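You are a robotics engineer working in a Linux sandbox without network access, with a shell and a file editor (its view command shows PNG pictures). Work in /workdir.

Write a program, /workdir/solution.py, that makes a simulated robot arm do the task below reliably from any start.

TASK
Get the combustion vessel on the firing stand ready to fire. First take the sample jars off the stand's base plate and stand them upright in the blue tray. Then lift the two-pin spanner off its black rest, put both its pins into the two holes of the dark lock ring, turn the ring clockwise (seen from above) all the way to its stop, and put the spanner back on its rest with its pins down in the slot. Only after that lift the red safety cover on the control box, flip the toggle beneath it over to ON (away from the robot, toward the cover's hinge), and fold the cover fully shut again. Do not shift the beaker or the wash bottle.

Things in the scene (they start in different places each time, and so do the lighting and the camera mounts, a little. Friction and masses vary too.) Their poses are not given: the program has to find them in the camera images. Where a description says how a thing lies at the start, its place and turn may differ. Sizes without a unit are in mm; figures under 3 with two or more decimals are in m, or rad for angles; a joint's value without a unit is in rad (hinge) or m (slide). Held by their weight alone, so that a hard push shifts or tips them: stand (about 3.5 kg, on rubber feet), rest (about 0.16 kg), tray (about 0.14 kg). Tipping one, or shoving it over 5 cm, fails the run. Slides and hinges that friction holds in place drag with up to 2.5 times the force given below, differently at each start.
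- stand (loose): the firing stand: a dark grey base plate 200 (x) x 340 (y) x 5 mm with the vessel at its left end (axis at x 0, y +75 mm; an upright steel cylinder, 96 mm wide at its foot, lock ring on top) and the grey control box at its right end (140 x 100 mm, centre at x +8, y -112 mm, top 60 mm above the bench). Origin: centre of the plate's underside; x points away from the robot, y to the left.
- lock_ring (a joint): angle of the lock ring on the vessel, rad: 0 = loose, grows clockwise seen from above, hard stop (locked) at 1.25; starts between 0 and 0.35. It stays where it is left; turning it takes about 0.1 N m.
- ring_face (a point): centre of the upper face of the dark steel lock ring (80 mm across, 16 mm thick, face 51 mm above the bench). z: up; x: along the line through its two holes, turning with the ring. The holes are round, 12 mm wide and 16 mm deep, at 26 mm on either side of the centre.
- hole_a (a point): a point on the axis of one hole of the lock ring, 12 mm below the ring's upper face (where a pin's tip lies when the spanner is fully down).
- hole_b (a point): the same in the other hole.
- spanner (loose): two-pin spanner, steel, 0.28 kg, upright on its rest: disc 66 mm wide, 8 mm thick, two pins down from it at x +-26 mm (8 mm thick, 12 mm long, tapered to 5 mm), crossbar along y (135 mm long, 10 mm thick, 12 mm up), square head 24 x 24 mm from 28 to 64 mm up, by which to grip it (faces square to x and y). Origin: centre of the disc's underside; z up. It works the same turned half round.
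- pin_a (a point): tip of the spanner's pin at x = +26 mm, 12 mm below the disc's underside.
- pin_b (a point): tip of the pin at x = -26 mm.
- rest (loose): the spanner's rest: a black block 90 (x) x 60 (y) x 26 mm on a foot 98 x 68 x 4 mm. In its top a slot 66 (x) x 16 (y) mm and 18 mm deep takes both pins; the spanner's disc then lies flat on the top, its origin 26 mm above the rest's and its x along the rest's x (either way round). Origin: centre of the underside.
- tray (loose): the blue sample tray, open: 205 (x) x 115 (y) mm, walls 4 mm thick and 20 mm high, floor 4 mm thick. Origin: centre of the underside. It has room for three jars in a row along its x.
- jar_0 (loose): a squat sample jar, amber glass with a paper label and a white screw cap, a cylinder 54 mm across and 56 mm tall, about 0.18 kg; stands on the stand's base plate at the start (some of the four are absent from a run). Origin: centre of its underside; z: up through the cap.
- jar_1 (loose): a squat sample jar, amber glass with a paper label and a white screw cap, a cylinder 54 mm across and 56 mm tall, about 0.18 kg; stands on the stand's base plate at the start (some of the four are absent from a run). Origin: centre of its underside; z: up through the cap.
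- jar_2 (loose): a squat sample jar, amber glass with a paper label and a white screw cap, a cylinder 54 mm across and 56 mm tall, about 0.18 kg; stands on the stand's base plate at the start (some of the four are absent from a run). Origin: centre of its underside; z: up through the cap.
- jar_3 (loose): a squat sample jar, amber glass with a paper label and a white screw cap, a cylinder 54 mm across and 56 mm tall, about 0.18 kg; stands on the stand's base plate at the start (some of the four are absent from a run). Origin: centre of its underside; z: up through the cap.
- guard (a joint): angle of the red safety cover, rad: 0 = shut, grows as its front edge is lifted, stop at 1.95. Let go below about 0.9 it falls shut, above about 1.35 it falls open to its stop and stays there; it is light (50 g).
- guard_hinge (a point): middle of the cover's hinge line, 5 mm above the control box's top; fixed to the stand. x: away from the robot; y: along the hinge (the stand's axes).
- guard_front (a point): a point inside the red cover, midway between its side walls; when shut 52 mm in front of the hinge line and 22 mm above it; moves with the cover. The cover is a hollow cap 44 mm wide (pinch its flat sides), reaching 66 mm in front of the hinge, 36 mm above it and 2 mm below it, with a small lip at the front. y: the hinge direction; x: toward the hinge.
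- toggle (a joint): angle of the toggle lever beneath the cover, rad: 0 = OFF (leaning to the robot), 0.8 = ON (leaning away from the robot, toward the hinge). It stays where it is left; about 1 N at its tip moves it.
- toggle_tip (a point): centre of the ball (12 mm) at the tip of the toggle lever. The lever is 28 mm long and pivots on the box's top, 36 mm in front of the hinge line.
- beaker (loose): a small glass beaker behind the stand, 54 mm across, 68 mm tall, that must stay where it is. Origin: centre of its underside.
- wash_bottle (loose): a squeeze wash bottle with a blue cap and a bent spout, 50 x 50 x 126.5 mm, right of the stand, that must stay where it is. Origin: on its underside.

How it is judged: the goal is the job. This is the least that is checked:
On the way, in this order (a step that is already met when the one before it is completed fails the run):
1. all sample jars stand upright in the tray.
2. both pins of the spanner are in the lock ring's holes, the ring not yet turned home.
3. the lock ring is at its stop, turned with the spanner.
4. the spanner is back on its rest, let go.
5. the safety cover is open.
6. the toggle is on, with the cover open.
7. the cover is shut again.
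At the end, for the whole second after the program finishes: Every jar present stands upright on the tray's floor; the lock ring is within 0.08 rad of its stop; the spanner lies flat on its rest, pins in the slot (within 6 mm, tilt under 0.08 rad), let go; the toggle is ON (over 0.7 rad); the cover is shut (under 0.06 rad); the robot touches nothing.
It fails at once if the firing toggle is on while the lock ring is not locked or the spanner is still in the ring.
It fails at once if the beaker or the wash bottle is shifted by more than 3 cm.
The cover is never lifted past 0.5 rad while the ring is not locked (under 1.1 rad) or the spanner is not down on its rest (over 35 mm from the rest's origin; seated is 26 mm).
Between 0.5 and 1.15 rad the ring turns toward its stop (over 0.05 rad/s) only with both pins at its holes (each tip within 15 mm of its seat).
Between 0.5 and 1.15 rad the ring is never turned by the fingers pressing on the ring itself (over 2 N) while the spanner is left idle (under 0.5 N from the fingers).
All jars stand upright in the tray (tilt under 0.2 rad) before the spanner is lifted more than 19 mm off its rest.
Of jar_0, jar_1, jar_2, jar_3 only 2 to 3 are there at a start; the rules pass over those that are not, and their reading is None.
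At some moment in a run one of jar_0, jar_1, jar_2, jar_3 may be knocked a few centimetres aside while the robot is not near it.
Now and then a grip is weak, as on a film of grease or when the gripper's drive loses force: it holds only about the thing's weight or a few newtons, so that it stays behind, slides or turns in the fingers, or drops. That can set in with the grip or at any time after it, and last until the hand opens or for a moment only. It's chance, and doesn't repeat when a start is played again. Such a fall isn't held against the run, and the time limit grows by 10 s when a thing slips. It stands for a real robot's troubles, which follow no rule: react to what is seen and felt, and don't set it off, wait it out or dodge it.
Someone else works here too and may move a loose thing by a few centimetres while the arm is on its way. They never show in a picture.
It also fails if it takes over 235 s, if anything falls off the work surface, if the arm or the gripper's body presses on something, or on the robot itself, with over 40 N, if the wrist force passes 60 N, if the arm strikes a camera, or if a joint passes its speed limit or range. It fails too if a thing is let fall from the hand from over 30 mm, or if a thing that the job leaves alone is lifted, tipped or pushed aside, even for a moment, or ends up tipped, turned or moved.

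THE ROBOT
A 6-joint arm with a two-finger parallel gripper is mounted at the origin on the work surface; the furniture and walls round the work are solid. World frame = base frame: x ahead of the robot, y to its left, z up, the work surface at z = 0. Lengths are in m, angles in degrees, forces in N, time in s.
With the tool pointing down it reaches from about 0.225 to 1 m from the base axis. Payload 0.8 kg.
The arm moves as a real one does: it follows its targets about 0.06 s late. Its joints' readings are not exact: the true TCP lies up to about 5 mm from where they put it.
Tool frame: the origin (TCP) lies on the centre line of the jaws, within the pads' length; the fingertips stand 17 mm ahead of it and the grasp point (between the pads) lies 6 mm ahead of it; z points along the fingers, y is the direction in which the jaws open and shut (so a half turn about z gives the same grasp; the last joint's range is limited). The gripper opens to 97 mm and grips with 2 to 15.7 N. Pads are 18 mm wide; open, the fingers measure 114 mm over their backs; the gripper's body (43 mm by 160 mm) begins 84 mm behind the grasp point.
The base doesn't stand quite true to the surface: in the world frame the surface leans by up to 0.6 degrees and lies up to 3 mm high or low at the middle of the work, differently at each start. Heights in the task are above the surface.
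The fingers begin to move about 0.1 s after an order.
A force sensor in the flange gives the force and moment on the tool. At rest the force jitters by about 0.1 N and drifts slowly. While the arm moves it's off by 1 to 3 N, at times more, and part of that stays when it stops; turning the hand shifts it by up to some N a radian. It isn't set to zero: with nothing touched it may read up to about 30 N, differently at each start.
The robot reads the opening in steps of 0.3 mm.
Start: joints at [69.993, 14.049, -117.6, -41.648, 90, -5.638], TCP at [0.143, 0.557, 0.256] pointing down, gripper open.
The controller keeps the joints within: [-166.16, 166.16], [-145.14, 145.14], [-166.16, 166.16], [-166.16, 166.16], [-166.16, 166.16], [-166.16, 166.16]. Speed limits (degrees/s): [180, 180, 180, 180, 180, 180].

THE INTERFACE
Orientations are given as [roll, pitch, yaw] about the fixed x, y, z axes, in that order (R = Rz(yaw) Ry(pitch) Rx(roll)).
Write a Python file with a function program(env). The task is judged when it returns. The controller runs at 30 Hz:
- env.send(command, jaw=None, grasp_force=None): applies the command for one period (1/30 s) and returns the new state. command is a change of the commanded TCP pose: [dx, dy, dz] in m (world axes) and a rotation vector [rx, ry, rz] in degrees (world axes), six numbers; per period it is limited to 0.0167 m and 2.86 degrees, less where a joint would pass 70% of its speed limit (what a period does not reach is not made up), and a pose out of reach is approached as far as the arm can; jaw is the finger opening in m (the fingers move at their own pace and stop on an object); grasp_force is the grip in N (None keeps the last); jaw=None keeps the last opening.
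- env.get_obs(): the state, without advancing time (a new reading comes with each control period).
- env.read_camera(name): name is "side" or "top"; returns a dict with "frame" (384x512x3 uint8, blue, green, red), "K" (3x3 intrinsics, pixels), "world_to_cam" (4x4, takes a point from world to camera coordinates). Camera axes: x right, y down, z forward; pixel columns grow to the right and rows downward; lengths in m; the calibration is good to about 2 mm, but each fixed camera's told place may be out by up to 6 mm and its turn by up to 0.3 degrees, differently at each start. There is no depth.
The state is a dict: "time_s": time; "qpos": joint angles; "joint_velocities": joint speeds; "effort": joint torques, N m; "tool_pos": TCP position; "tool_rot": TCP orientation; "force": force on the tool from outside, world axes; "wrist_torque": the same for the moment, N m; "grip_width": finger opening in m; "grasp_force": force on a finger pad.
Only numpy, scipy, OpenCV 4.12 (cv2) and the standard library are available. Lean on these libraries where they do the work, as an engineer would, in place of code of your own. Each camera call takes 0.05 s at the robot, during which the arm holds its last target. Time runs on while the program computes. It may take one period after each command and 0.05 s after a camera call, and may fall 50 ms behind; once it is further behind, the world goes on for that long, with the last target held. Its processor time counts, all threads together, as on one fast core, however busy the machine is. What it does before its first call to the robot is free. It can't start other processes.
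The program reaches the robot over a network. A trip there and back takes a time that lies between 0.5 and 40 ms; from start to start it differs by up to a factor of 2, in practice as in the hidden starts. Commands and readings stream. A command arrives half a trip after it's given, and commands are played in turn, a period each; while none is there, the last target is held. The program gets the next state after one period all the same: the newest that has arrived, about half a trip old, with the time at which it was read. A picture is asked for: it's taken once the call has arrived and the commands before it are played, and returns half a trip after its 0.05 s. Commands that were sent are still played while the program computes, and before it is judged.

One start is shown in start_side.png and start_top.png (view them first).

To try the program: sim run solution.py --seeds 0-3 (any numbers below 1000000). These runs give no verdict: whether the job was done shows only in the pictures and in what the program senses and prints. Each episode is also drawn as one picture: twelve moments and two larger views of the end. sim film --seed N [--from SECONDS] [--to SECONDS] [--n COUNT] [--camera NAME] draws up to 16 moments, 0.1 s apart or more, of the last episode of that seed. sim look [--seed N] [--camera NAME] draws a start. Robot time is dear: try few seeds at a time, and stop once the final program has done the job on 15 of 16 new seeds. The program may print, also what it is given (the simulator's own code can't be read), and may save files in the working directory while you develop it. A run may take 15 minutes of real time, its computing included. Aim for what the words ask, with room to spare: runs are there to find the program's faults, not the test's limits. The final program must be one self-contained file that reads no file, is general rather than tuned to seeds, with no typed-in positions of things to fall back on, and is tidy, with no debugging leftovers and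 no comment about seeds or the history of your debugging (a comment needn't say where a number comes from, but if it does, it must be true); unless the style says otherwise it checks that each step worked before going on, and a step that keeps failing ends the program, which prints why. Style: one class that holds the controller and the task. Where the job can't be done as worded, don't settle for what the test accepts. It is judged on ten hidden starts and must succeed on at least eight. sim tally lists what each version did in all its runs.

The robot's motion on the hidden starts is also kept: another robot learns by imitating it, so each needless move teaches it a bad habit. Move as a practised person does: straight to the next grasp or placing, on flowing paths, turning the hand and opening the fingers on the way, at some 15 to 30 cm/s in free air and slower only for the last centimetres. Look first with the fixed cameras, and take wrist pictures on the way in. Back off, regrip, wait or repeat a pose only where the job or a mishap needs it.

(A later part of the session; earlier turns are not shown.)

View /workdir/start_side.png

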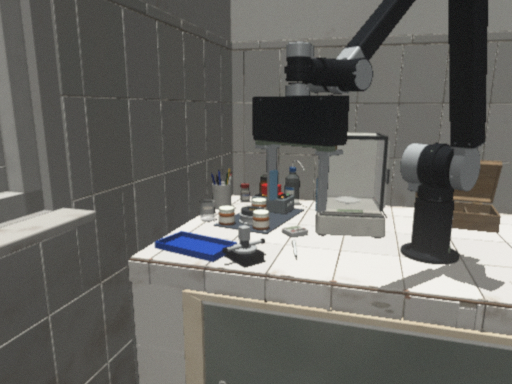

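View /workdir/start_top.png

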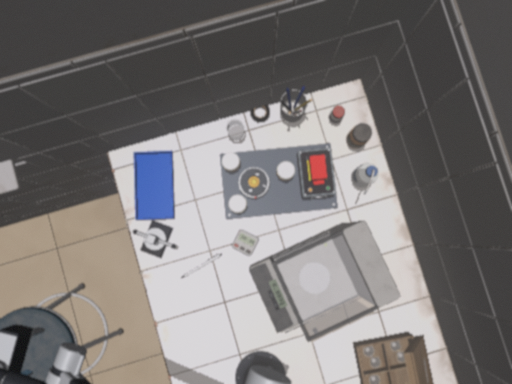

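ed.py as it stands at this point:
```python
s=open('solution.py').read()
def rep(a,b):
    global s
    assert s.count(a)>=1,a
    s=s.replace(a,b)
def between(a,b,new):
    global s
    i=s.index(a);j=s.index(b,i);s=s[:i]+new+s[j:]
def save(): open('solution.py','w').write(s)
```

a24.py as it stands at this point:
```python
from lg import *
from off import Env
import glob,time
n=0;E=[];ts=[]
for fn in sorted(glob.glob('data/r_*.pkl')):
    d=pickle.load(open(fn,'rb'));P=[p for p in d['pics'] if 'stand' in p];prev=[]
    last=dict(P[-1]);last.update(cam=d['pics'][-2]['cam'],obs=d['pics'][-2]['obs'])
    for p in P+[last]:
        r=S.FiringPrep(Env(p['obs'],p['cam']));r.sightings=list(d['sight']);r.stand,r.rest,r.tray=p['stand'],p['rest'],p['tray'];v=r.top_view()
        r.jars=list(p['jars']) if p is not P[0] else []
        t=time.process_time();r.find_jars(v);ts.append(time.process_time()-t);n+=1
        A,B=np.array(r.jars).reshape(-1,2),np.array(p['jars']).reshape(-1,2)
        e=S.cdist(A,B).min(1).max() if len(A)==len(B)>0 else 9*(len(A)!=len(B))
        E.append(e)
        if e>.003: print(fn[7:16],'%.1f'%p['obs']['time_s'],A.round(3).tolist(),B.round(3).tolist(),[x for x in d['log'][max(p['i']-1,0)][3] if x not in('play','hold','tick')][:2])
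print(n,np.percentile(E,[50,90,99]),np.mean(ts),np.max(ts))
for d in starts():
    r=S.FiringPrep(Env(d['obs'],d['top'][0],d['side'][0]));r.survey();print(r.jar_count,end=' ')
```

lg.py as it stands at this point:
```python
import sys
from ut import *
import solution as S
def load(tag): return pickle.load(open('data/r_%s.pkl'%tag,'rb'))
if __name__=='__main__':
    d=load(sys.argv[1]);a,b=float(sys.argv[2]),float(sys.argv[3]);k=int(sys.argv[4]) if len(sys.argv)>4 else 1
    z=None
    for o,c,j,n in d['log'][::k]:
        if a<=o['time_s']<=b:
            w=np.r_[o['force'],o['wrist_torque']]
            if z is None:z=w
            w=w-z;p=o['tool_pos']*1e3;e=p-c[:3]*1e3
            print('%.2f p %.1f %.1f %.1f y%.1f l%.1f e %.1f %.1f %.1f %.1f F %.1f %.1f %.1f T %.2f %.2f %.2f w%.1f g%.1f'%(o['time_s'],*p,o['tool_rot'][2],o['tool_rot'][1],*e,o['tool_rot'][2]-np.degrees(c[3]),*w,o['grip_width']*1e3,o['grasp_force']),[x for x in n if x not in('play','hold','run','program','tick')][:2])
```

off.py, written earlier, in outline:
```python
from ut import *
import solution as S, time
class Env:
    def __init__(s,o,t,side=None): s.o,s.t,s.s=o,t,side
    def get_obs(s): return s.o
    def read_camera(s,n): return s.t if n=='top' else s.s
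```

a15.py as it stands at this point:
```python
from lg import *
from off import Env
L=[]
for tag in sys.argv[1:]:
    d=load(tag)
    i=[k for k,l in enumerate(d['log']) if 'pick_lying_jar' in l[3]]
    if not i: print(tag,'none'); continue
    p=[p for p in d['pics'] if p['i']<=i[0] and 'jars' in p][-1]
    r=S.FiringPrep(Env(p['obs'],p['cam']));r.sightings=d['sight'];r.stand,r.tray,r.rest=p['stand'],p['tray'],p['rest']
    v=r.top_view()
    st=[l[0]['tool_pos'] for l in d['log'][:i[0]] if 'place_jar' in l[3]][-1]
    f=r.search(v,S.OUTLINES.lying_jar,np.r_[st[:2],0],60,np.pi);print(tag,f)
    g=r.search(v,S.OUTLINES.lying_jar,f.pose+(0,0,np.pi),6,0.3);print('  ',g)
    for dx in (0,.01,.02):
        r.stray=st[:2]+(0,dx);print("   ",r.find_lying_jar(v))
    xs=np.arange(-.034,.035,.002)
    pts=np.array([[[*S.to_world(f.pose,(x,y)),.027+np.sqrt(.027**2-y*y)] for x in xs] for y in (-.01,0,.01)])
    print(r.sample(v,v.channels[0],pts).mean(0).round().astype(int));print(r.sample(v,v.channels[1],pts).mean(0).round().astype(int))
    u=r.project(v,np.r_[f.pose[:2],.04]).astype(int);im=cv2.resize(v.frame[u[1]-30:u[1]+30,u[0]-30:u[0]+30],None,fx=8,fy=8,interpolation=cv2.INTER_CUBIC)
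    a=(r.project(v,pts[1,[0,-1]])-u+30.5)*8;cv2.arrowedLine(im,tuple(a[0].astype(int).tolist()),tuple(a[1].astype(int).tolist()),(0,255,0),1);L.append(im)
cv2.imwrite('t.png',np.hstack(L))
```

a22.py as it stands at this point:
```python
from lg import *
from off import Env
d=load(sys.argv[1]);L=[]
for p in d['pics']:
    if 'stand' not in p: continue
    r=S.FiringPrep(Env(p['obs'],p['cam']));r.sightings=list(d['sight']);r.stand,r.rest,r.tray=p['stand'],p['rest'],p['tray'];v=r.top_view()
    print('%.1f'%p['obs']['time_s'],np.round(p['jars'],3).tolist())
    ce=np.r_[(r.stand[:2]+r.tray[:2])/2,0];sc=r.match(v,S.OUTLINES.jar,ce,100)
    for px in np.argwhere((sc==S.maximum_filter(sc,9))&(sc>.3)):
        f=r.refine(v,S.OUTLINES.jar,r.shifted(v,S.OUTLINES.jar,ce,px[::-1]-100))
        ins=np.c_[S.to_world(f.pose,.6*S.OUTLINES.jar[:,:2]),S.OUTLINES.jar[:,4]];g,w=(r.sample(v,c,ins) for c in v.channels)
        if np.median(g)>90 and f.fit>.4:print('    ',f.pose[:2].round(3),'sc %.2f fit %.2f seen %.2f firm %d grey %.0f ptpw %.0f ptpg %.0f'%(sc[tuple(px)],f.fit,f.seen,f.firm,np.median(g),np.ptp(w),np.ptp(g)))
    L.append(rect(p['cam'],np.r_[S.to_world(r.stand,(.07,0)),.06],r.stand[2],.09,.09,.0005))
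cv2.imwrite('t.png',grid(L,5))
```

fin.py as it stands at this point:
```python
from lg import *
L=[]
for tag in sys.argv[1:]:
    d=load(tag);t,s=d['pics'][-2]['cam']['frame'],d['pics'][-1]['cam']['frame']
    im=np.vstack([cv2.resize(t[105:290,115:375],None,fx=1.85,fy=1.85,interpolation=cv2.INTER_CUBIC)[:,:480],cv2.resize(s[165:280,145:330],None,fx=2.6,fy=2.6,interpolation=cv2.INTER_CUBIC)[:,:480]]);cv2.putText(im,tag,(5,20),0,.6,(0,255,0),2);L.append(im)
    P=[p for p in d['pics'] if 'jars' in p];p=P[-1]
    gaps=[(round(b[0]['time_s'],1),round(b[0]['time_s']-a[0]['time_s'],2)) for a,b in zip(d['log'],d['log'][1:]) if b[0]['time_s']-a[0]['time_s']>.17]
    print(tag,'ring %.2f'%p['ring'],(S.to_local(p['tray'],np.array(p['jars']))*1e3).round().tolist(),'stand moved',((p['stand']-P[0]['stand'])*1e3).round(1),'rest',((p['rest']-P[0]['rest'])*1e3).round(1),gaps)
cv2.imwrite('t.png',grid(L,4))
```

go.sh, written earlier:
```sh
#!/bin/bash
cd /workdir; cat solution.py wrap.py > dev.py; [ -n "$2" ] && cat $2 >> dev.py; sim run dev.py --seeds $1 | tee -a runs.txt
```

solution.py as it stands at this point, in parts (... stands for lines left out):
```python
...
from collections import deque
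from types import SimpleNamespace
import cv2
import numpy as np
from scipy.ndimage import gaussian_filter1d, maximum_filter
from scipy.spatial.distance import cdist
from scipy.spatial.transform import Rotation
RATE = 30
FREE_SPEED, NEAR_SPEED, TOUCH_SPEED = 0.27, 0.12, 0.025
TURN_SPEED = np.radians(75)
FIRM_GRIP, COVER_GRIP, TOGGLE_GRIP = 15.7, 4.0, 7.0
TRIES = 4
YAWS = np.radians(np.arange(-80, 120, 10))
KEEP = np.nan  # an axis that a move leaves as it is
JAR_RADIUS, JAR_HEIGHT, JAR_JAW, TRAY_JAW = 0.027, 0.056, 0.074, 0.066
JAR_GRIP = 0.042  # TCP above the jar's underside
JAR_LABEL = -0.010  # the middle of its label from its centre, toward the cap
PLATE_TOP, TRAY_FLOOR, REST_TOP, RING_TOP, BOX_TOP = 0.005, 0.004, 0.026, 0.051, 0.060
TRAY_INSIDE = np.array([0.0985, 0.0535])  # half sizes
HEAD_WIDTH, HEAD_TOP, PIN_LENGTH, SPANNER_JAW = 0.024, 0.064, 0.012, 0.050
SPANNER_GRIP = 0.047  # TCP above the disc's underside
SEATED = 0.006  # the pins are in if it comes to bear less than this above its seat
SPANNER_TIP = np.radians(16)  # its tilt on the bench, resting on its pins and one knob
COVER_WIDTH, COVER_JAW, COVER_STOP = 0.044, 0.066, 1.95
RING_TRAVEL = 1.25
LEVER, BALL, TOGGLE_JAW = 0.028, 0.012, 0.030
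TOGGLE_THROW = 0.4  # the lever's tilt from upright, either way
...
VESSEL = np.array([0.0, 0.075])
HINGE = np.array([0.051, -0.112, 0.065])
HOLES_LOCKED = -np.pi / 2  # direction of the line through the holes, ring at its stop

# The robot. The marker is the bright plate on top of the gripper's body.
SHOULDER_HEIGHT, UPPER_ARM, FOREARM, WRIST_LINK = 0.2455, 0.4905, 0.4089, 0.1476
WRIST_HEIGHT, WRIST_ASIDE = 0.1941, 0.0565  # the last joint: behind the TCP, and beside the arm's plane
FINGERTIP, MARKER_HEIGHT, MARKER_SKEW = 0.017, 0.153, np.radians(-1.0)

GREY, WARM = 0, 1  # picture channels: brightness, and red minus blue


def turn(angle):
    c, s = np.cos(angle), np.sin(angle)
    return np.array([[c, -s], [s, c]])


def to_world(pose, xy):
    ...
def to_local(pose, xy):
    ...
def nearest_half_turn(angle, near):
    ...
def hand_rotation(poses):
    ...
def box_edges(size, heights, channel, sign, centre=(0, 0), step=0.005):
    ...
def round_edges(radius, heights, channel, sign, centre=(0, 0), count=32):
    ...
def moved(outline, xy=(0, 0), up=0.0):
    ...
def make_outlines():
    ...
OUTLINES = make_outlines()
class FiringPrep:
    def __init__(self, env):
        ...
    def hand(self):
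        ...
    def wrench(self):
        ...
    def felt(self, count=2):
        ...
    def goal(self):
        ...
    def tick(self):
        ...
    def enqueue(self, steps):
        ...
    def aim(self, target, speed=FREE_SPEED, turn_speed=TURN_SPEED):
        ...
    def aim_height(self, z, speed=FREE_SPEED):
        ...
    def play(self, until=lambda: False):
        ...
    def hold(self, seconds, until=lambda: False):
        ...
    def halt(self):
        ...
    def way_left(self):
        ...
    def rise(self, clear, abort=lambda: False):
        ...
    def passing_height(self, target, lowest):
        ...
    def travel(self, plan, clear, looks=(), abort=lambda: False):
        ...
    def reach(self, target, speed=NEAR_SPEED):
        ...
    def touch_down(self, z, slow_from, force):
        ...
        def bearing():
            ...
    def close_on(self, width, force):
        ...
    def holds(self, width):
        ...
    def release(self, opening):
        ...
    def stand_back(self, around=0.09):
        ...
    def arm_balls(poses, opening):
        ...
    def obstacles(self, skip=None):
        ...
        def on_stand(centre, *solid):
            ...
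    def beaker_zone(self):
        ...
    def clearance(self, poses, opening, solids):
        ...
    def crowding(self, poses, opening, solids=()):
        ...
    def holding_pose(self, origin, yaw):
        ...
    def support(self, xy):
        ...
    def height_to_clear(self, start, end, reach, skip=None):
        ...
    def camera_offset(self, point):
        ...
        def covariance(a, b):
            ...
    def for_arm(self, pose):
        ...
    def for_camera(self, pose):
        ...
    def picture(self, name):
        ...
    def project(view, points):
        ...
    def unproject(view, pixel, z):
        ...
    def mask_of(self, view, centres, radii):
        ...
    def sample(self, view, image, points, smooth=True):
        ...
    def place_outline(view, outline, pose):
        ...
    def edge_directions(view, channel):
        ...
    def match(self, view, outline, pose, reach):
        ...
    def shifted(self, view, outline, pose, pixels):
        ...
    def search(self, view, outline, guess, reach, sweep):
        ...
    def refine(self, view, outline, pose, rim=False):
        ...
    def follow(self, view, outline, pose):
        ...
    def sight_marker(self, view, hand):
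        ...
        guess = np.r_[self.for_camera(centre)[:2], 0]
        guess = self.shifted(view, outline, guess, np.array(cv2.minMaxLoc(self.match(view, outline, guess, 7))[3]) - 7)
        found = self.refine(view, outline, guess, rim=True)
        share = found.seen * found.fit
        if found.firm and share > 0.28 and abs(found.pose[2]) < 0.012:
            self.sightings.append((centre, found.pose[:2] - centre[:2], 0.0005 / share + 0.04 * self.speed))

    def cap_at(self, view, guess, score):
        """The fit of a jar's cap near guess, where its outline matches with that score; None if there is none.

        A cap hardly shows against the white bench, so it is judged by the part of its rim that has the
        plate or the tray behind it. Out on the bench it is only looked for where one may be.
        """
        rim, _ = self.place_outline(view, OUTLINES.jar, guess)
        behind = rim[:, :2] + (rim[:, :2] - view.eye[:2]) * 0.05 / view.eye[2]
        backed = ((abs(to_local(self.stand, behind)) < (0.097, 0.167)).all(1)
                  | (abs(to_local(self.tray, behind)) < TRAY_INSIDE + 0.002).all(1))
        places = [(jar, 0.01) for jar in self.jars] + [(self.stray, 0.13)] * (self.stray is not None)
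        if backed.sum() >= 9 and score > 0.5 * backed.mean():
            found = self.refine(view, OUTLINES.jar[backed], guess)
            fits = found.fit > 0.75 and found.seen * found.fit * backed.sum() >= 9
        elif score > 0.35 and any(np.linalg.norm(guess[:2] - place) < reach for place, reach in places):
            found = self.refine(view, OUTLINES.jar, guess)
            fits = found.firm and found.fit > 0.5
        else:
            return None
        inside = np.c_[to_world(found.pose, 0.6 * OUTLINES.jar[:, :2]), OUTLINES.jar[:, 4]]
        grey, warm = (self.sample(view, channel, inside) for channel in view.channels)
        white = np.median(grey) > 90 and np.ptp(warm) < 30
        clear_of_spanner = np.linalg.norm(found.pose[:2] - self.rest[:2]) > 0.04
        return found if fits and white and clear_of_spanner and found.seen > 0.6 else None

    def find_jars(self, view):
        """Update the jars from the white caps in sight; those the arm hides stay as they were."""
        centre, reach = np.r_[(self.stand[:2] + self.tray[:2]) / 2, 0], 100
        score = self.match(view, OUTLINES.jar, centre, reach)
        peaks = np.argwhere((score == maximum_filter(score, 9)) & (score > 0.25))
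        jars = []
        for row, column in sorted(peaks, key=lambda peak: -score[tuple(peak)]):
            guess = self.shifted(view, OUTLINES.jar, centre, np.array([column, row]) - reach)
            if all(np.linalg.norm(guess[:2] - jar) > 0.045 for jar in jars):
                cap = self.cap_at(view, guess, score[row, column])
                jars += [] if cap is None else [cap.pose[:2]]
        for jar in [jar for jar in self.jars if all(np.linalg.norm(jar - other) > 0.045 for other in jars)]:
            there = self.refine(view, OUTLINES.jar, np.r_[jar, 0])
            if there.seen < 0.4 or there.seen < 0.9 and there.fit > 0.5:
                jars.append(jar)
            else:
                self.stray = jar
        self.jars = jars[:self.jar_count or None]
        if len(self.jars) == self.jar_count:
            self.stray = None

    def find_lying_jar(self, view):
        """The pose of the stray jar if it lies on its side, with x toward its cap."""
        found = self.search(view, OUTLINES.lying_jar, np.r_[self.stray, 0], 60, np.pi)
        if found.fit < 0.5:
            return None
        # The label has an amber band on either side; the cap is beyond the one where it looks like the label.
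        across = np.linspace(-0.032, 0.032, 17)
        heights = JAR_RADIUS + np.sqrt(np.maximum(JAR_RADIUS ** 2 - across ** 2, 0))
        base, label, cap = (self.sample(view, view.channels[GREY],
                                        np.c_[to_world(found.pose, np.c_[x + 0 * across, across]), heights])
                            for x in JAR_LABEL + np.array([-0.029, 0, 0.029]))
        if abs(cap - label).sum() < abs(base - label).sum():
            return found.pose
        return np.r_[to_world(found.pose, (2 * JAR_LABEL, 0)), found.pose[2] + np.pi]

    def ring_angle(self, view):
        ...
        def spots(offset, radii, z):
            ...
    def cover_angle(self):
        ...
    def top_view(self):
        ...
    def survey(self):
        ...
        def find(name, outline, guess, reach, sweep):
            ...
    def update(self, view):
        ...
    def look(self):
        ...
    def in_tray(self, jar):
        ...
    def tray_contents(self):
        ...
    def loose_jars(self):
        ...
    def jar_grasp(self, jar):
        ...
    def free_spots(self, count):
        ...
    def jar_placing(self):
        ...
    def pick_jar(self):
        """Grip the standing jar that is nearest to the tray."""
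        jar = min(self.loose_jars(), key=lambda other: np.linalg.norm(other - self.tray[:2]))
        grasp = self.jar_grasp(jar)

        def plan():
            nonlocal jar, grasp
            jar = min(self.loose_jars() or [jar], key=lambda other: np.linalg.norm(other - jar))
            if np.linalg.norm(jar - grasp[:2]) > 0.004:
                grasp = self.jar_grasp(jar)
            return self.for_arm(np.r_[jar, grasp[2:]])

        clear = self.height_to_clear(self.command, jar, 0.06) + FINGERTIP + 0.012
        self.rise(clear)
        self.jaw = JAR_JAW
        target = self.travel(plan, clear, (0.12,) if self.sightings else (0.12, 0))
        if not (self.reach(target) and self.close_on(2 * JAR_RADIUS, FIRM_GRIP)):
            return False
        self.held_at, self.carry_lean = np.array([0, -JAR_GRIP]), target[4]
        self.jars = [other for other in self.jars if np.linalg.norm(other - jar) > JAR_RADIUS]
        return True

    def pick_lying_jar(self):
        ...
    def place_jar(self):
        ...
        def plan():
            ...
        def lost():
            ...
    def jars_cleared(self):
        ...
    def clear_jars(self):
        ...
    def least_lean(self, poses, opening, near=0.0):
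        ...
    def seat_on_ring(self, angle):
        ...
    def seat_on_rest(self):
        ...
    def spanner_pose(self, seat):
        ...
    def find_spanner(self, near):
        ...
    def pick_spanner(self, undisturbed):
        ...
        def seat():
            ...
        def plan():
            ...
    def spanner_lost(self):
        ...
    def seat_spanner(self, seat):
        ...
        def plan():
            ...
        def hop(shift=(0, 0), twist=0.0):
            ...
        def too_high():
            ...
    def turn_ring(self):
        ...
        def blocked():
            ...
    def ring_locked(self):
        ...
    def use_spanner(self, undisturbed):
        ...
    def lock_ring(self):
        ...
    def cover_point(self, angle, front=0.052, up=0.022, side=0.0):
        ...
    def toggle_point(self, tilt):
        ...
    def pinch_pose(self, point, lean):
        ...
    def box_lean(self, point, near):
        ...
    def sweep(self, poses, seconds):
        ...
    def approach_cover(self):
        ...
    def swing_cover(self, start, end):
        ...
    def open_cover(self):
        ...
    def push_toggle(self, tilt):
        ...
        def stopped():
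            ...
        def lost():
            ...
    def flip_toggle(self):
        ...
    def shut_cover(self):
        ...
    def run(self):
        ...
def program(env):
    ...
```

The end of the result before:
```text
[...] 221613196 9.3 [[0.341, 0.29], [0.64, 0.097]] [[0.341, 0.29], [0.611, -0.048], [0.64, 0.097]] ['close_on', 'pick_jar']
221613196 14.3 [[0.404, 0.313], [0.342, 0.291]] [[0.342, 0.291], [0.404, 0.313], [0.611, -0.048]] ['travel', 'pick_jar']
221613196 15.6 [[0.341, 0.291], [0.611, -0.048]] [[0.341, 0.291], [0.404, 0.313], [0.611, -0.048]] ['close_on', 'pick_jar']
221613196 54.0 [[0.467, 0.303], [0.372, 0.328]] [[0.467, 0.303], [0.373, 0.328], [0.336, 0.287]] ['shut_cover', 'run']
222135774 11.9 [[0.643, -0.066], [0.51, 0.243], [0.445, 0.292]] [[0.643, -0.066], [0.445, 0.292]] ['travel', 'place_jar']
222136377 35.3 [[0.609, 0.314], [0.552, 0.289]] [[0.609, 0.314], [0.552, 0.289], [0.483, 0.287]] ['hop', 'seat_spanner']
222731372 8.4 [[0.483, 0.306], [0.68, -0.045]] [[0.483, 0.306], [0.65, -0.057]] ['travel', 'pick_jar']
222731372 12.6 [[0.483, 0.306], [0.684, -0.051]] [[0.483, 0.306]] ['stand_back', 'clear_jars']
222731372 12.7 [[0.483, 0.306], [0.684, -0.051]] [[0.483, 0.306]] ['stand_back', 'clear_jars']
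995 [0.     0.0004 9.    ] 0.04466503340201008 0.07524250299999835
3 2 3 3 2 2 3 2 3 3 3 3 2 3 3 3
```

```bash
cd /workdir && cat > e7.py <<'E'
from ed import *
rep('found.fit > 0.75 and found.seen * found.fit * backed.sum() >= 9','found.fit > 0.5 and found.seen * found.fit * backed.sum() >= 9')
rep('found.seen > 0.6 else None','found.seen > 0.7 else None')
save()
E
python3 e7.py; python3 a24.py; cat > a25.py <<'E'
from lg import *
from off import Env
import sol_v1,time
L=[]
for tag,t in (('221050885',7.2),('221050885',38.2),('221613196',8.0),('222135774',11.9)):
    d=load(tag);p=min([p for p in d['pics'] if 'stand' in p],key=lambda p:abs(p['obs']['time_s']-t))
    for M in (S,sol_v1):
        r=M.FiringPrep(Env(p['obs'],p['cam']));r.sightings=list(d['sight']);r.stand,r.rest,r.tray=p['stand'],p['rest'],p['tray'];v=r.top_view();t0=time.process_time();r.find_jars(v);print(round(time.process_time()-t0,3),end=' ')
    print([round(r.refine(v,S.OUTLINES.jar,np.r_[j,0]).fit,2) for j in p['jars']])
    L.append(cv2.resize(p['cam']['frame'][105:290,115:315],None,fx=2.4,fy=2.4,interpolation=cv2.INTER_CUBIC))
cv2.imwrite('t.png',grid(L,4))
E
python3 a25.py
```

View /workdir/t.png

```text
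219102433 42.9 [[0.353, 0.285], [0.415, 0.284], [0.45, 0.326]] [[0.472, 0.318], [0.421, 0.287], [0.353, 0.285]] ['close_on', 'fire']
219557297 42.6 [[0.472, 0.28], [0.338, 0.277], [0.383, 0.308]] [[0.472, 0.28], [0.41, 0.298], [0.35, 0.281]] ['close_on', 'swing_cover']
219557541 16.5 [[0.507, 0.271], [0.674, 0.108], [0.567, 0.291]] [[0.507, 0.271], [0.567, 0.291]] ['travel', 'place_jar']
219923866 4.2 [[0.561, -0.055], [0.661, 0.107], [0.716, -0.13], [0.536, 0.098]] [[0.661, 0.107], [0.561, -0.055], [0.536, 0.098]] ['close_on', 'pick_jar']
219923866 7.5 [[0.561, -0.055], [0.661, 0.107], [0.716, -0.13], [0.573, 0.27]] [[0.661, 0.107], [0.561, -0.055], [0.573, 0.27]] ['travel', 'pick_jar']
219923866 19.0 [[0.634, 0.249], [0.515, 0.254]] [[0.634, 0.249], [0.515, 0.254], [0.576, 0.27]] ['travel', 'pick_spanner']
220236524 18.3 [] [[0.498, 0.289]] ['stand_back', 'clear_jars']
220236524 18.8 [] [[0.498, 0.289]] ['stand_back', 'clear_jars']
220236524 19.0 [] [[0.498, 0.289]] ['stand_back', 'clear_jars']
220236524 19.0 [] [[0.498, 0.289]] ['stand_back', 'clear_jars']
221050904 13.1 [[0.566, -0.021]] [[0.566, -0.021], [0.515, 0.322]] ['release', 'place_jar']
222136467 7.7 [[0.563, -0.018], [0.343, 0.286], [0.643, 0.137], [0.483, 0.085]] [[0.643, 0.137], [0.563, -0.018], [0.343, 0.286]] ['travel', 'pick_jar']
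222136467 35.7 [[0.408, 0.303], [0.343, 0.286], [0.47, 0.284], [0.496, 0.132]] [[0.47, 0.284], [0.343, 0.286], [0.408, 0.303]] ['travel', 'seat_spanner']
222731372 8.4 [[0.483, 0.306], [0.68, -0.045]] [[0.483, 0.306], [0.65, -0.057]] ['travel', 'pick_jar']
222731372 12.6 [[0.483, 0.306], [0.684, -0.051]] [[0.483, 0.306]] ['stand_back', 'clear_jars']
222731372 12.7 [[0.483, 0.306], [0.684, -0.051]] [[0.483, 0.306]] ['stand_back', 'clear_jars']
995 [0.     0.0002 9.    ] 0.04538207077487436 0.07512230699999911
3 2 3 3 2 2 3 2 3 3 3 3 2 3 3 3 0.043 0.029 [np.float64(0.81), np.float64(0.72)]
0.046 0.032 [np.float64(0.91), np.float64(0.75), np.float64(0.72)]
0.056 0.029 [np.float64(0.94), np.float64(0.88), np.float64(0.78)]
0.039 0.02 [np.float64(1.0), np.float64(0.0)]
```

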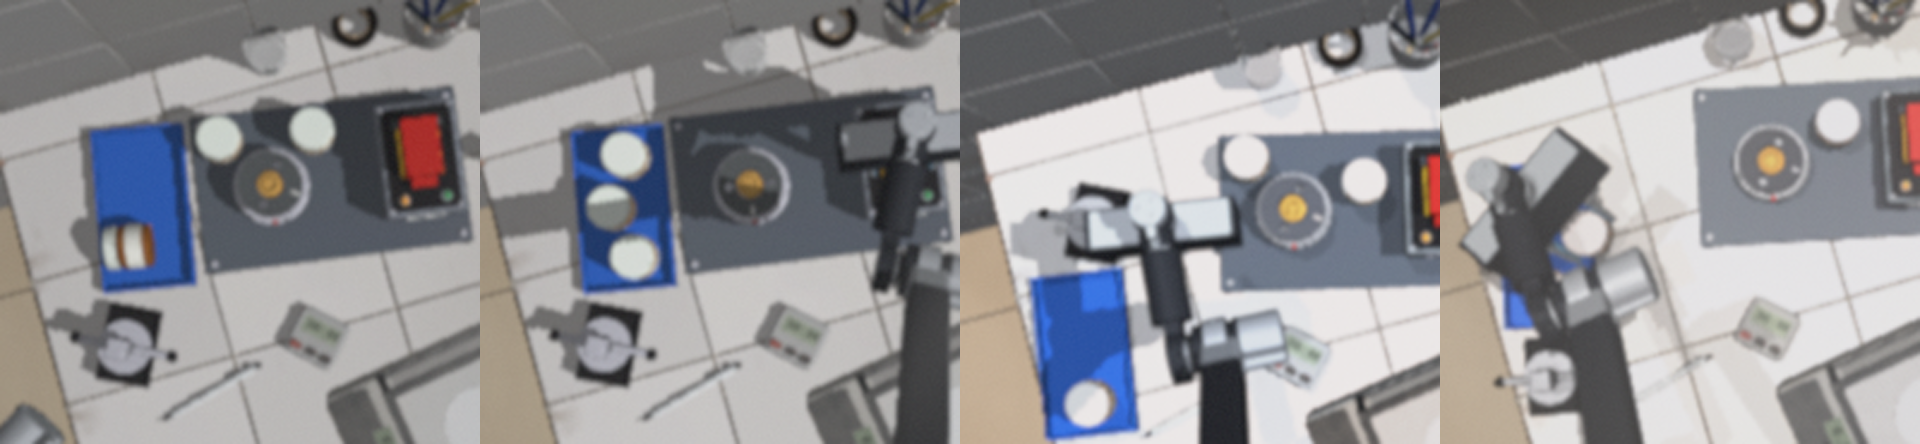

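```bash
cd /workdir && cat > e8.py <<'E'
from ed import *
rep('found.fit > 0.5 and found.seen * found.fit * backed.sum() >= 9','found.fit > (0.5 if score > 0.5 else 0.75) and found.seen * found.fit * backed.sum() >= 9')
rep('''        target = self.travel(plan, clear, (0.12,) if self.sightings else (0.12, 0))
        if not (self.reach(target) and self.close_on(2 * JAR_RADIUS, FIRM_GRIP)):''','''        target = self.travel(plan, clear, (0.12,) if self.sightings else (0.12, 0), lambda: not self.loose_jars())
        if target is None or not (self.reach(target) and self.close_on(2 * JAR_RADIUS, FIRM_GRIP)):''')
rep('''        if found.fit < 0.5:
            return None
''','''        band, label = self.sample(view, view.channels[WARM],
                                  np.c_[to_world(found.pose, [(0.006, 0), (JAR_LABEL, 0)]), [2 * JAR_RADIUS] * 2])
        if found.fit < 0.5 or band < label + 20:
            return None
''')
save()
E
python3 e8.py; python3 a24.py; python3 a15.py 221050885 221050811 221050904 | grep -v '^\['; cat > a26.py <<'E'
from lg import *
from off import Env
L=[]
for tag,t,j in (('219923866',19,(.576,.27)),('222731372',8.4,(.65,-.057)),('221050904',13.1,(.515,.322))):
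    d=load(tag);p=min([p for p in d['pics'] if 'stand' in p],key=lambda p:abs(p['obs']['time_s']-t))
    r=S.FiringPrep(Env(p['obs'],p['cam']));r.sightings=list(d['sight']);r.stand,r.rest,r.tray=p['stand'],p['rest'],p['tray'];v=r.top_view()
    print(r.refine(v,S.OUTLINES.jar,np.r_[j,0]));L.append(cross(rect(p['cam'],np.r_[j,.06],0,.08,.08,.0004)))
cv2.imwrite('t.png',grid(L,3))
E
python3 a26.py
```

View /workdir/t.png

```text
219102433 42.9 [[0.353, 0.285], [0.415, 0.284], [0.45, 0.326]] [[0.472, 0.318], [0.421, 0.287], [0.353, 0.285]] ['close_on', 'fire']
219557297 42.6 [[0.472, 0.28], [0.338, 0.277], [0.383, 0.308]] [[0.472, 0.28], [0.41, 0.298], [0.35, 0.281]] ['close_on', 'swing_cover']
219923866 19.0 [[0.634, 0.249], [0.515, 0.254]] [[0.634, 0.249], [0.515, 0.254], [0.576, 0.27]] ['travel', 'pick_spanner']
220236524 18.3 [] [[0.498, 0.289]] ['stand_back', 'clear_jars']
220236524 18.8 [] [[0.498, 0.289]] ['stand_back', 'clear_jars']
220236524 19.0 [] [[0.498, 0.289]] ['stand_back', 'clear_jars']
220236524 19.0 [] [[0.498, 0.289]] ['stand_back', 'clear_jars']
221050904 13.1 [[0.566, -0.021]] [[0.566, -0.021], [0.515, 0.322]] ['release', 'place_jar']
222731372 8.4 [[0.483, 0.306], [0.68, -0.045]] [[0.483, 0.306], [0.65, -0.057]] ['travel', 'pick_jar']
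222731372 12.6 [[0.483, 0.306], [0.684, -0.051]] [[0.483, 0.306]] ['stand_back', 'clear_jars']
222731372 12.7 [[0.483, 0.306], [0.684, -0.051]] [[0.483, 0.306]] ['stand_back', 'clear_jars']
995 [0.     0.0002 0.0239] 0.04612387048241199 0.0776923399999987
3 2 3 3 2 2 3 2 3 3 3 3 2 3 3 3 221050885 namespace(pose=array([0.5095, 0.2597, 1.641 ]), seen=np.float64(1.0), fit=np.float64(0.8214285714285714), firm=np.True_)
   namespace(pose=array([0.5089, 0.2712, 4.7803]), seen=np.float64(1.0), fit=np.float64(0.7142857142857143), firm=np.True_)
    [0.5095 0.2597 1.641 ]
    [0.5095 0.2597 1.6424]
    [0.5096 0.2597 1.6424]
221050811 namespace(pose=array([0.5536, 0.2776, 1.5165]), seen=np.float64(1.0), fit=np.float64(0.6785714285714286), firm=np.True_)
   namespace(pose=array([0.5542, 0.2889, 4.6797]), seen=np.float64(1.0), fit=np.float64(0.4107142857142857), firm=np.False_)
    [0.5536 0.2776 1.5165]
    [0.5536 0.2775 1.5102]
    [0.5536 0.2775 1.5132]
221050904 namespace(pose=array([ 0.5267,  0.2004, -1.6419]), seen=np.float64(1.0), fit=np.float64(0.625), firm=np.False_)
   namespace(pose=array([0.5276, 0.2201, 1.4906]), seen=np.float64(1.0), fit=np.float64(0.5892857142857143), firm=np.False_)
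    [ 0.5267  0.2004 -1.6419]
    [ 0.5267  0.2005 -1.6414]
    [ 0.5267  0.2004 -1.6432]
namespace(pose=array([0.5793, 0.267 , 0.    ]), seen=np.float64(0.40625), fit=np.float64(0.3076923076923077), firm=np.False_)
namespace(pose=array([ 0.6538, -0.0562, -0.    ]), seen=np.float64(0.75), fit=np.float64(0.041666666666666664), firm=np.False_)
namespace(pose=array([ 0.5152,  0.322 , -0.    ]), seen=np.float64(0.78125), fit=np.float64(0.16), firm=np.False_)
```

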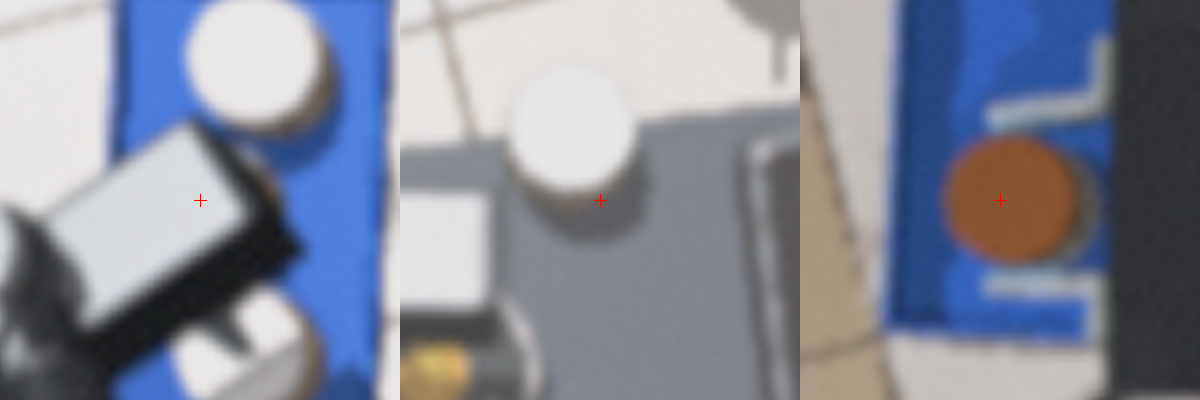

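```bash
cd /workdir && sed -i 's/if there.seen < 0.4 or there.seen < 0.9 and there.fit > 0.5:/if there.seen < 0.6 or there.seen < 0.9 and there.fit > 0.5:/' solution.py && awk 'length>120{print FNR": "length}' solution.py; ./go.sh 100; ./go.sh 21,23,28 i_jar.py || true
```

```text
seed 100: ran (22.37 s, 0.16 s of it while the program computed)
  peaks (forces smoothed over 0.04 s; joint_speed as a share of its limit): {'wrist_N': 11.92, 'joint_speed': 0.19}; upsets: ['jar_1 knocked at 6.8 s']
  printed:
    Stopped: a jar could not be found
    log 223281106
seed 100 drawn, picture: /workdir/pics/film_68_100.png
1 run
seed 21: ran (48.39 s, 0.2 s of it while the program computed)
  peaks (forces smoothed over 0.04 s; joint_speed as a share of its limit): {'wrist_N': 17.56, 'joint_speed': 0.42}; upsets: ['jar_0 knocked at 35.0 s']
  printed:
    DROP jar 4.5 [0.51  0.082 0.105]
    log 223393896
seed 23: ran (42.4 s, 0.24 s of it while the program computed)
  peaks (forces smoothed over 0.04 s; joint_speed as a share of its limit): {'wrist_N': 10.84, 'joint_speed': 0.6}; upsets: ['tray was moved 27 mm at 1.5 s', 'jar_3 knocked at 31.5 s']
  printed:
    DROP jar 4.7 [0.522 0.171 0.101]
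    log 223393856
seed 28: ran (41.71 s, 0.2 s of it while the program computed)
  peaks (forces smoothed over 0.04 s; joint_speed as a share of its limit): {'wrist_N': 15.56, 'joint_speed': 0.36}; upsets: ['jar_2 knocked at 25.9 s']
  printed:
    DROP jar 5.0 [0.516 0.137 0.104]
    log 223394370
seed 21 drawn, picture: /workdir/pics/film_71_21.png
seed 23 drawn, picture: /workdir/pics/film_71_23.png
seed 28 drawn, picture: /workdir/pics/film_71_28.png
3 run
```

```bash
cd /workdir && python3 a22.py 223281106 | grep -v -e '0\.7[4-9]' -e '\[ *0\.[234]' -e '0.39 \]' | tail -32; python3 lg.py 223281106 7.5 14 8 | cut -c1-140; python3 fin.py 223393896 223393856 223394370 >o.txt; cat o.txt;  cp t.png t2.png; python3 a22.py 223281106 >/dev/null
```

View /workdir/t.png

```text
4.3 [[0.65, -0.057], [0.511, 0.061]]
     [ 0.702 -0.028] sc 0.39 fit 0.53 seen 1.00 firm 1 grey 228 ptpw 1 ptpg 2
5.5 [[0.65, -0.057]]
     [0.723 0.115] sc 0.39 fit 0.41 seen 1.00 firm 0 grey 231 ptpw 1 ptpg 1
     [ 0.702 -0.028] sc 0.38 fit 0.50 seen 1.00 firm 1 grey 228 ptpw 1 ptpg 1
     [0.65 0.39] sc 0.48 fit 0.41 seen 1.00 firm 1 grey 228 ptpw 1 ptpg 1
     [ 0.582 -0.008] sc 0.33 fit 0.44 seen 1.00 firm 0 grey 137 ptpw 113 ptpg 62
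     [0.501 0.135] sc 0.44 fit 0.41 seen 1.00 firm 0 grey 231 ptpw 3 ptpg 8
     [0.723 0.116] sc 0.39 fit 0.44 seen 1.00 firm 0 grey 231 ptpw 1 ptpg 1
     [0.687 0.025] sc 0.41 fit 0.41 seen 1.00 firm 1 grey 229 ptpw 5 ptpg 42
     [ 0.659 -0.053] sc 0.65 fit 0.81 seen 1.00 firm 1 grey 230 ptpw 2 ptpg 1
     [0.593 0.378] sc 0.42 fit 0.48 seen 0.84 firm 0 grey 225 ptpw 18 ptpg 19
     [ 0.582 -0.008] sc 0.33 fit 0.41 seen 1.00 firm 0 grey 137 ptpw 113 ptpg 62
     [0.723 0.115] sc 0.39 fit 0.41 seen 1.00 firm 0 grey 231 ptpw 1 ptpg 1
     [ 0.68  -0.045] sc 0.48 fit 0.50 seen 1.00 firm 1 grey 230 ptpw 1 ptpg 1
     [0.593 0.377] sc 0.46 fit 0.41 seen 1.00 firm 0 grey 225 ptpw 26 ptpg 28
     [0.689 0.242] sc 0.36 fit 0.41 seen 1.00 firm 0 grey 230 ptpw 2 ptpg 1
     [ 0.68  -0.044] sc 0.31 fit 0.45 seen 0.69 firm 0 grey 230 ptpw 1 ptpg 1
     [0.686 0.025] sc 0.41 fit 0.41 seen 1.00 firm 1 grey 229 ptpw 5 ptpg 44
     [ 0.68  -0.045] sc 0.48 fit 0.50 seen 1.00 firm 1 grey 231 ptpw 1 ptpg 1
     [ 0.582 -0.009] sc 0.33 fit 0.41 seen 1.00 firm 0 grey 138 ptpw 113 ptpg 62
     [ 0.68  -0.044] sc 0.31 fit 0.45 seen 0.69 firm 0 grey 231 ptpw 2 ptpg 1
     [0.65 0.39] sc 0.48 fit 0.41 seen 1.00 firm 0 grey 228 ptpw 2 ptpg 1
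     [ 0.68  -0.045] sc 0.47 fit 0.50 seen 1.00 firm 1 grey 231 ptpw 1 ptpg 1
     [0.593 0.378] sc 0.46 fit 0.41 seen 1.00 firm 0 grey 225 ptpw 23 ptpg 24
     [ 0.582 -0.008] sc 0.33 fit 0.44 seen 1.00 firm 0 grey 138 ptpw 113 ptpg 62
     [ 0.68  -0.044] sc 0.31 fit 0.45 seen 0.69 firm 0 grey 231 ptpw 1 ptpg 1
     [0.594 0.376] sc 0.46 fit 0.41 seen 1.00 firm 1 grey 225 ptpw 41 ptpg 43
     [ 0.68  -0.045] sc 0.48 fit 0.50 seen 1.00 firm 1 grey 231 ptpw 1 ptpg 1
     [0.593 0.378] sc 0.45 fit 0.41 seen 1.00 firm 0 grey 225 ptpw 24 ptpg 26
     [ 0.582 -0.008] sc 0.33 fit 0.41 seen 1.00 firm 0 grey 138 ptpw 113 ptpg 62
     [ 0.68  -0.044] sc 0.31 fit 0.45 seen 0.69 firm 0 grey 231 ptpw 1 ptpg 1
7.75 p 518.3 256.4 102.4 y0.1 l9.8 e -5.6 17.1 0.4 0.1 F 0.0 0.0 0.0 T 0.00 0.00 0.00 w74.0 g0.0 ['travel', 'pick_jar']
8.02 p 550.4 191.6 105.0 y0.0 l7.4 e -4.9 16.7 3.0 0.0 F -0.1 2.7 0.7 T -0.00 0.00 -0.01 w74.0 g0.0 ['travel', 'pick_jar']
8.28 p 577.5 126.5 105.0 y0.0 l5.5 e -9.2 15.9 3.0 0.0 F -0.1 1.1 1.0 T -0.02 0.03 -0.02 w74.0 g0.0 ['travel', 'pick_jar']
8.61 p 609.2 62.4 105.0 y-0.3 l3.3 e 1.7 -3.2 -0.7 -0.3 F -1.1 3.1 -0.2 T 0.05 0.06 -0.04 w74.0 g0.0 ['stand_back', 'clear_jars']
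8.88 p 604.2 63.8 128.4 y-0.1 l4.1 e -3.0 -2.2 -17.8 -0.1 F -1.6 0.5 -1.5 T -0.02 0.04 -0.02 w66.1 g0.0 ['stand_back', 'clear_jars']
9.14 p 595.2 87.4 162.9 y-0.2 l3.1 e 12.5 -14.7 2.9 -0.2 F -1.5 0.4 -0.6 T -0.05 0.02 -0.03 w66.1 g0.0 ['stand_back', 'clear_jars']
9.41 p 553.8 147.0 160.8 y-0.1 l3.4 e 10.8 -13.4 0.8 -0.1 F 0.3 1.5 1.2 T -0.03 0.05 -0.04 w66.1 g0.0 ['stand_back', 'clear_jars']
9.68 p 514.1 205.6 160.9 y-0.0 l3.4 e 10.8 -13.1 0.9 -0.0 F 0.1 0.3 -0.6 T -0.02 0.04 -0.03 w66.1 g0.0 ['stand_back', 'clear_jars']
9.94 p 474.4 264.2 160.9 y-0.0 l3.4 e 10.8 -12.8 0.9 -0.0 F -0.3 2.0 0.9 T -0.01 0.04 -0.03 w66.1 g0.0 ['stand_back', 'clear_jars']
10.21 p 445.5 306.3 160.9 y0.2 l3.4 e 1.8 0.1 0.9 0.2 F -0.9 2.4 -0.5 T 0.03 0.07 -0.04 w66.1 g0.0 ['stand_back', 'clear_jars']
10.53 p 443.8 307.1 160.7 y0.1 l3.3 e -2.2 4.2 1.0 -0.0 F -0.2 1.9 0.6 T 0.01 0.07 -0.03 w67.1 g0.0 ['travel', 'pick_jar']
10.80 p 468.2 272.2 161.5 y1.4 l2.7 e -11.1 16.5 5.9 -0.1 F -0.5 2.2 0.4 T -0.02 0.05 -0.03 w74.0 g0.0 ['travel', 'pick_jar']
11.07 p 505.7 212.6 154.6 y3.0 l2.4 e -14.3 14.8 3.9 -0.2 F -0.8 1.2 1.0 T -0.02 0.06 -0.03 w74.0 g0.0 ['travel', 'pick_jar']
11.33 p 546.7 155.4 149.9 y4.7 l1.8 e -14.0 15.4 4.1 -0.2 F 0.0 3.4 0.4 T -0.01 0.07 -0.04 w74.0 g0.0 ['travel', 'pick_jar']
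11.60 p 588.5 98.2 145.7 y6.4 l0.9 e -12.9 16.1 4.9 -0.2 F -1.1 1.6 -0.0 T -0.02 0.06 -0.05 w74.0 g0.0 ['travel', 'pick_jar']
11.93 p 611.2 64.5 148.1 y7.1 l1.1 e 2.7 -6.0 -9.5 -0.2 F 1.0 0.7 -0.9 T -0.06 0.07 -0.04 w69.9 g0.0 ['stand_back', 'clear_jars']
12.20 p 582.7 108.5 161.5 y7.1 l0.9 e 10.1 -14.1 1.5 -0.1 F -0.4 1.1 0.2 T -0.03 0.08 -0.05 w66.1 g0.0 ['stand_back', 'clear_jars']
12.47 p 541.9 167.5 161.1 y7.2 l0.9 e 9.7 -13.6 1.1 -0.1 F -0.6 2.5 -0.4 T -0.03 0.06 -0.04 w66.1 g0.0 ['stand_back', 'clear_jars']
12.73 p 501.6 226.1 161.1 y7.2 l0.9 e 9.8 -13.6 1.1 -0.1 F 0.3 -1.0 -0.1 T -0.03 0.07 -0.05 w66.1 g0.0 ['stand_back', 'clear_jars']
13.00 p 461.7 284.0 161.1 y7.2 l0.9 e 7.9 -10.8 1.1 -0.0 F -0.4 0.3 -0.3 T 0.01 0.08 -0.05 w66.1 g0.0 ['stand_back', 'clear_jars']
13.27 p 446.5 306.3 161.2 y7.3 l0.8 e 0.1 0.7 1.2 0.1 F 0.2 1.0 0.1 T -0.03 0.06 -0.05 w66.1 g0.0 ['stand_back', 'clear_jars']
13.59 p 450.3 301.2 161.5 y7.6 l0.6 e -7.1 11.6 4.2 0.2 F 0.2 2.1 -0.5 T 0.04 0.11 -0.04 w73.0 g0.0 ['travel', 'pick_jar']
13.86 p 484.0 248.5 153.2 y7.9 l0.6 e -12.6 15.1 5.5 0.1 F 1.3 1.7 -0.4 T -0.02 0.06 -0.04 w74.0 g0.0 ['travel', 'pick_jar']
223393896 ring 1.25 [[-62.0, -9.0], [18.0, -4.0], [72.0, -14.0]] stand moved [-0.2 -0.   0.5] rest [ 0.   0.5 -5.9] []
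223393856 ring 1.25 [[31.0, 0.0], [-72.0, -27.0]] stand moved [-0.2 -0.  -0.6] rest [  1.1   0.8 -15.7] []
223394370 ring 1.25 [[-45.0, 1.0], [3.0, -28.0]] stand moved [-0.1 -0.2  0.2] rest [  0.2   0.9 -13.1] []
```

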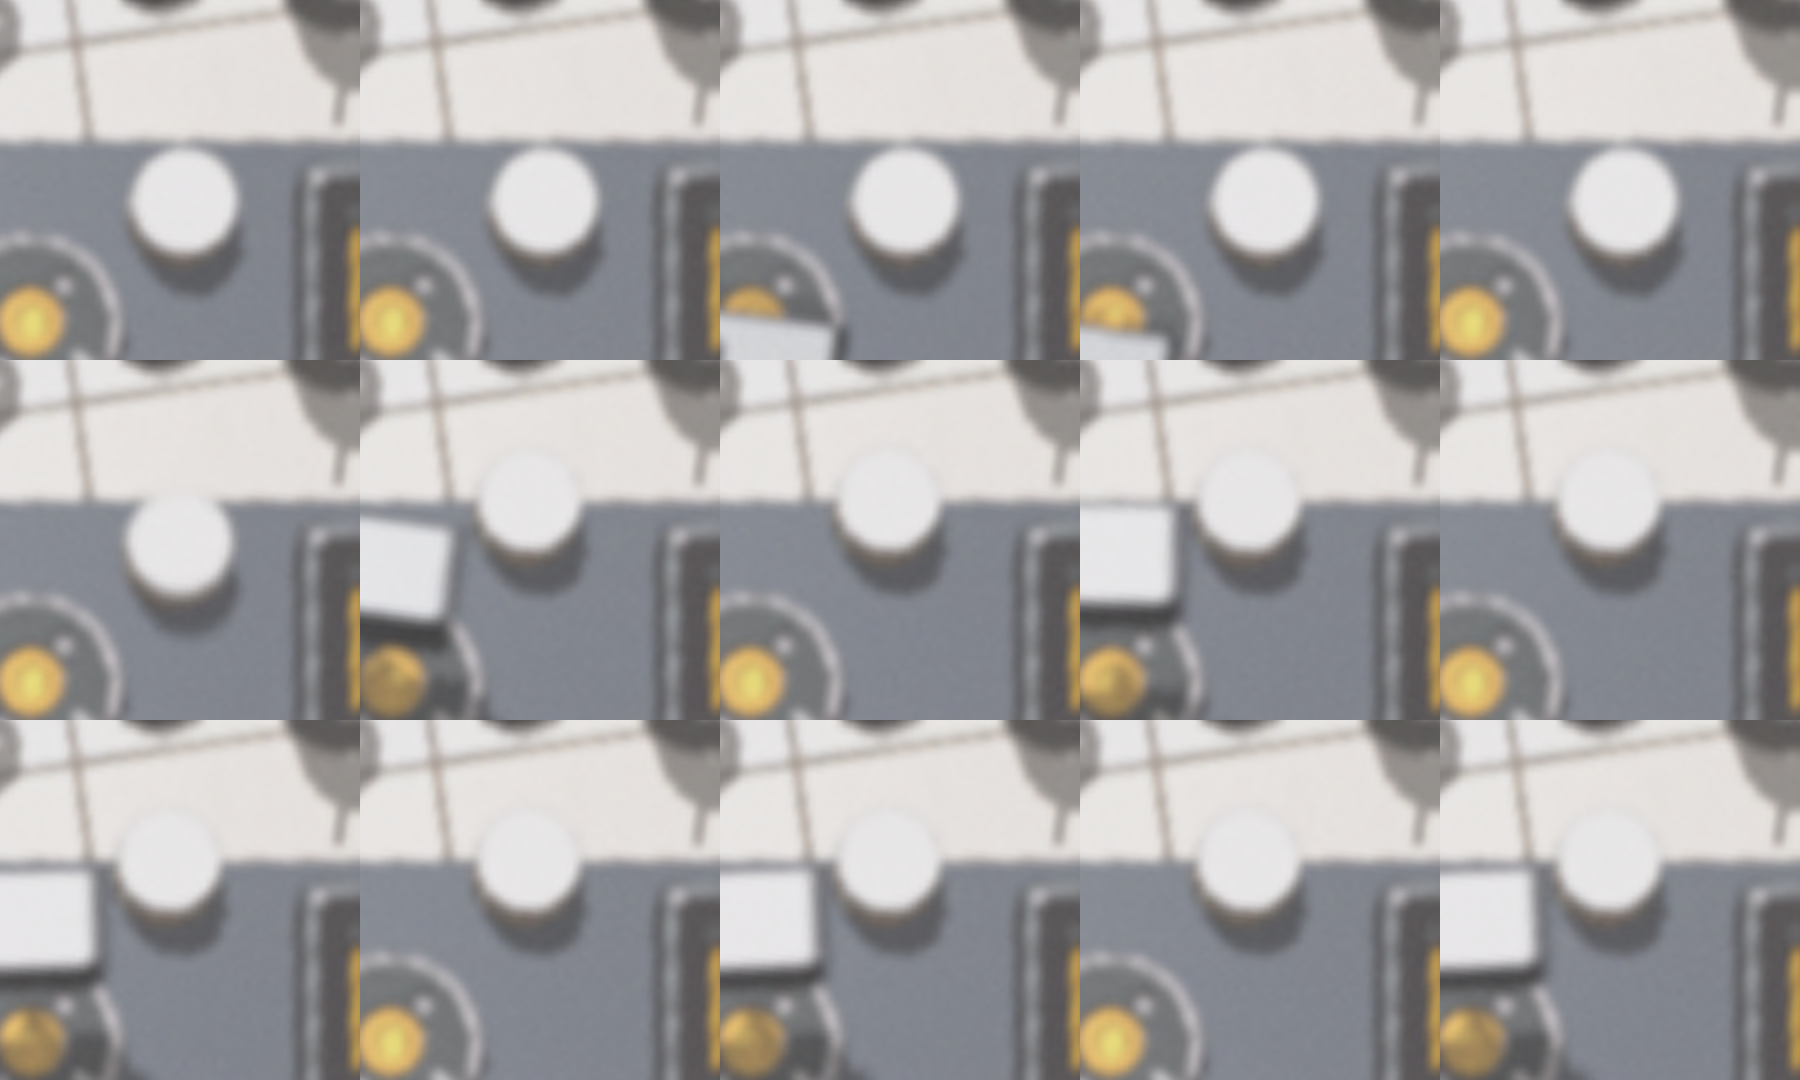

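```bash
cd /workdir && cat > e9.py <<'E'
from ed import *
between('''    def cap_at(self''','''        inside = np.c_[to_world(found.pose, 0.6''','''    def backed_rim(self, view, pose):
        """The part of a cap's rim with the plate or the tray behind it; on the white bench it hardly shows."""
        rim = to_world(pose, OUTLINES.jar[:, :2])
        behind = rim + (rim - view.eye[:2]) * 0.05 / view.eye[2]
        return OUTLINES.jar[(abs(to_local(self.stand, behind)) < (0.097, 0.167)).all(1)
                            | (abs(to_local(self.tray, behind)) < TRAY_INSIDE + 0.002).all(1)]

    def cap_at(self, view, guess, score):
        """The fit of a jar's cap near guess, where its outline matches with that score; None if there is none."""
        rim = self.backed_rim(view, guess)
        places = [(jar, 0.01) for jar in self.jars] + [(self.stray, 0.13)] * (self.stray is not None)
        if len(rim) >= LEAST_RIM and score > 0.5 * len(rim) / len(OUTLINES.jar):
            found = self.refine(view, rim, guess)
            fits = found.fit > (0.5 if score > 0.5 else 0.75) and found.seen * found.fit * len(rim) >= LEAST_RIM
        elif score > 0.35 and any(np.linalg.norm(guess[:2] - place) < reach for place, reach in places):
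            found = self.refine(view, OUTLINES.jar, guess)  # on the bench, where a jar was or may have fallen
            fits = found.firm and found.fit > 0.5
        else:
            return None
''')
rep('''            there = self.refine(view, OUTLINES.jar, np.r_[jar, 0])
''','''            rim = self.backed_rim(view, np.r_[jar, 0])
            there = self.refine(view, rim if len(rim) >= LEAST_RIM else OUTLINES.jar, np.r_[jar, 0])
''')
rep('there.seen < 0.9 and there.fit > 0.5','there.seen < 1 and there.fit > 0.5')
rep('''# picture channels: brightness, and red minus blue
''','''# picture channels: brightness, and red minus blue
LEAST_RIM = 9  # of the 32 points on a cap's rim, the fewest to know it by
''')
rep('(0.12,) if self.sightings else (0.12, 0)','(0.15,) if self.sightings else (0.15, 0)')
save()
E
python3 e9.py; python3 a24.py; ./go.sh 100
```

```text
219102433 42.9 [[0.353, 0.285], [0.415, 0.284], [0.45, 0.326]] [[0.472, 0.318], [0.421, 0.287], [0.353, 0.285]] ['close_on', 'fire']
219557297 42.6 [[0.472, 0.28], [0.338, 0.277], [0.383, 0.308]] [[0.472, 0.28], [0.41, 0.298], [0.35, 0.281]] ['close_on', 'swing_cover']
220236524 18.3 [] [[0.498, 0.289]] ['stand_back', 'clear_jars']
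220236524 18.8 [] [[0.498, 0.289]] ['stand_back', 'clear_jars']
220236524 19.0 [] [[0.498, 0.289]] ['stand_back', 'clear_jars']
220236524 19.0 [] [[0.498, 0.289]] ['stand_back', 'clear_jars']
221050904 13.1 [[0.566, -0.021]] [[0.566, -0.021], [0.515, 0.322]] ['release', 'place_jar']
222731372 8.4 [[0.483, 0.306], [0.68, -0.045]] [[0.483, 0.306], [0.65, -0.057]] ['travel', 'pick_jar']
222731372 12.6 [[0.483, 0.306], [0.684, -0.051]] [[0.483, 0.306]] ['stand_back', 'clear_jars']
222731372 12.7 [[0.483, 0.306], [0.684, -0.051]] [[0.483, 0.306]] ['stand_back', 'clear_jars']
1084 [0.     0.0002 0.0014] 0.04035704541236169 0.07571871400000063
3 2 3 3 2 2 3 2 3 3 3 3 2 3 3 3 seed 100: ran (36.93 s, 0.12 s of it while the program computed)
  peaks (forces smoothed over 0.04 s; joint_speed as a share of its limit): {'wrist_N': 12.75, 'joint_speed': 0.37}; upsets: ['jar_1 knocked at 6.8 s']
  printed:
    log 223679844
seed 100 drawn, picture: /workdir/pics/film_72_100.png
1 run
```

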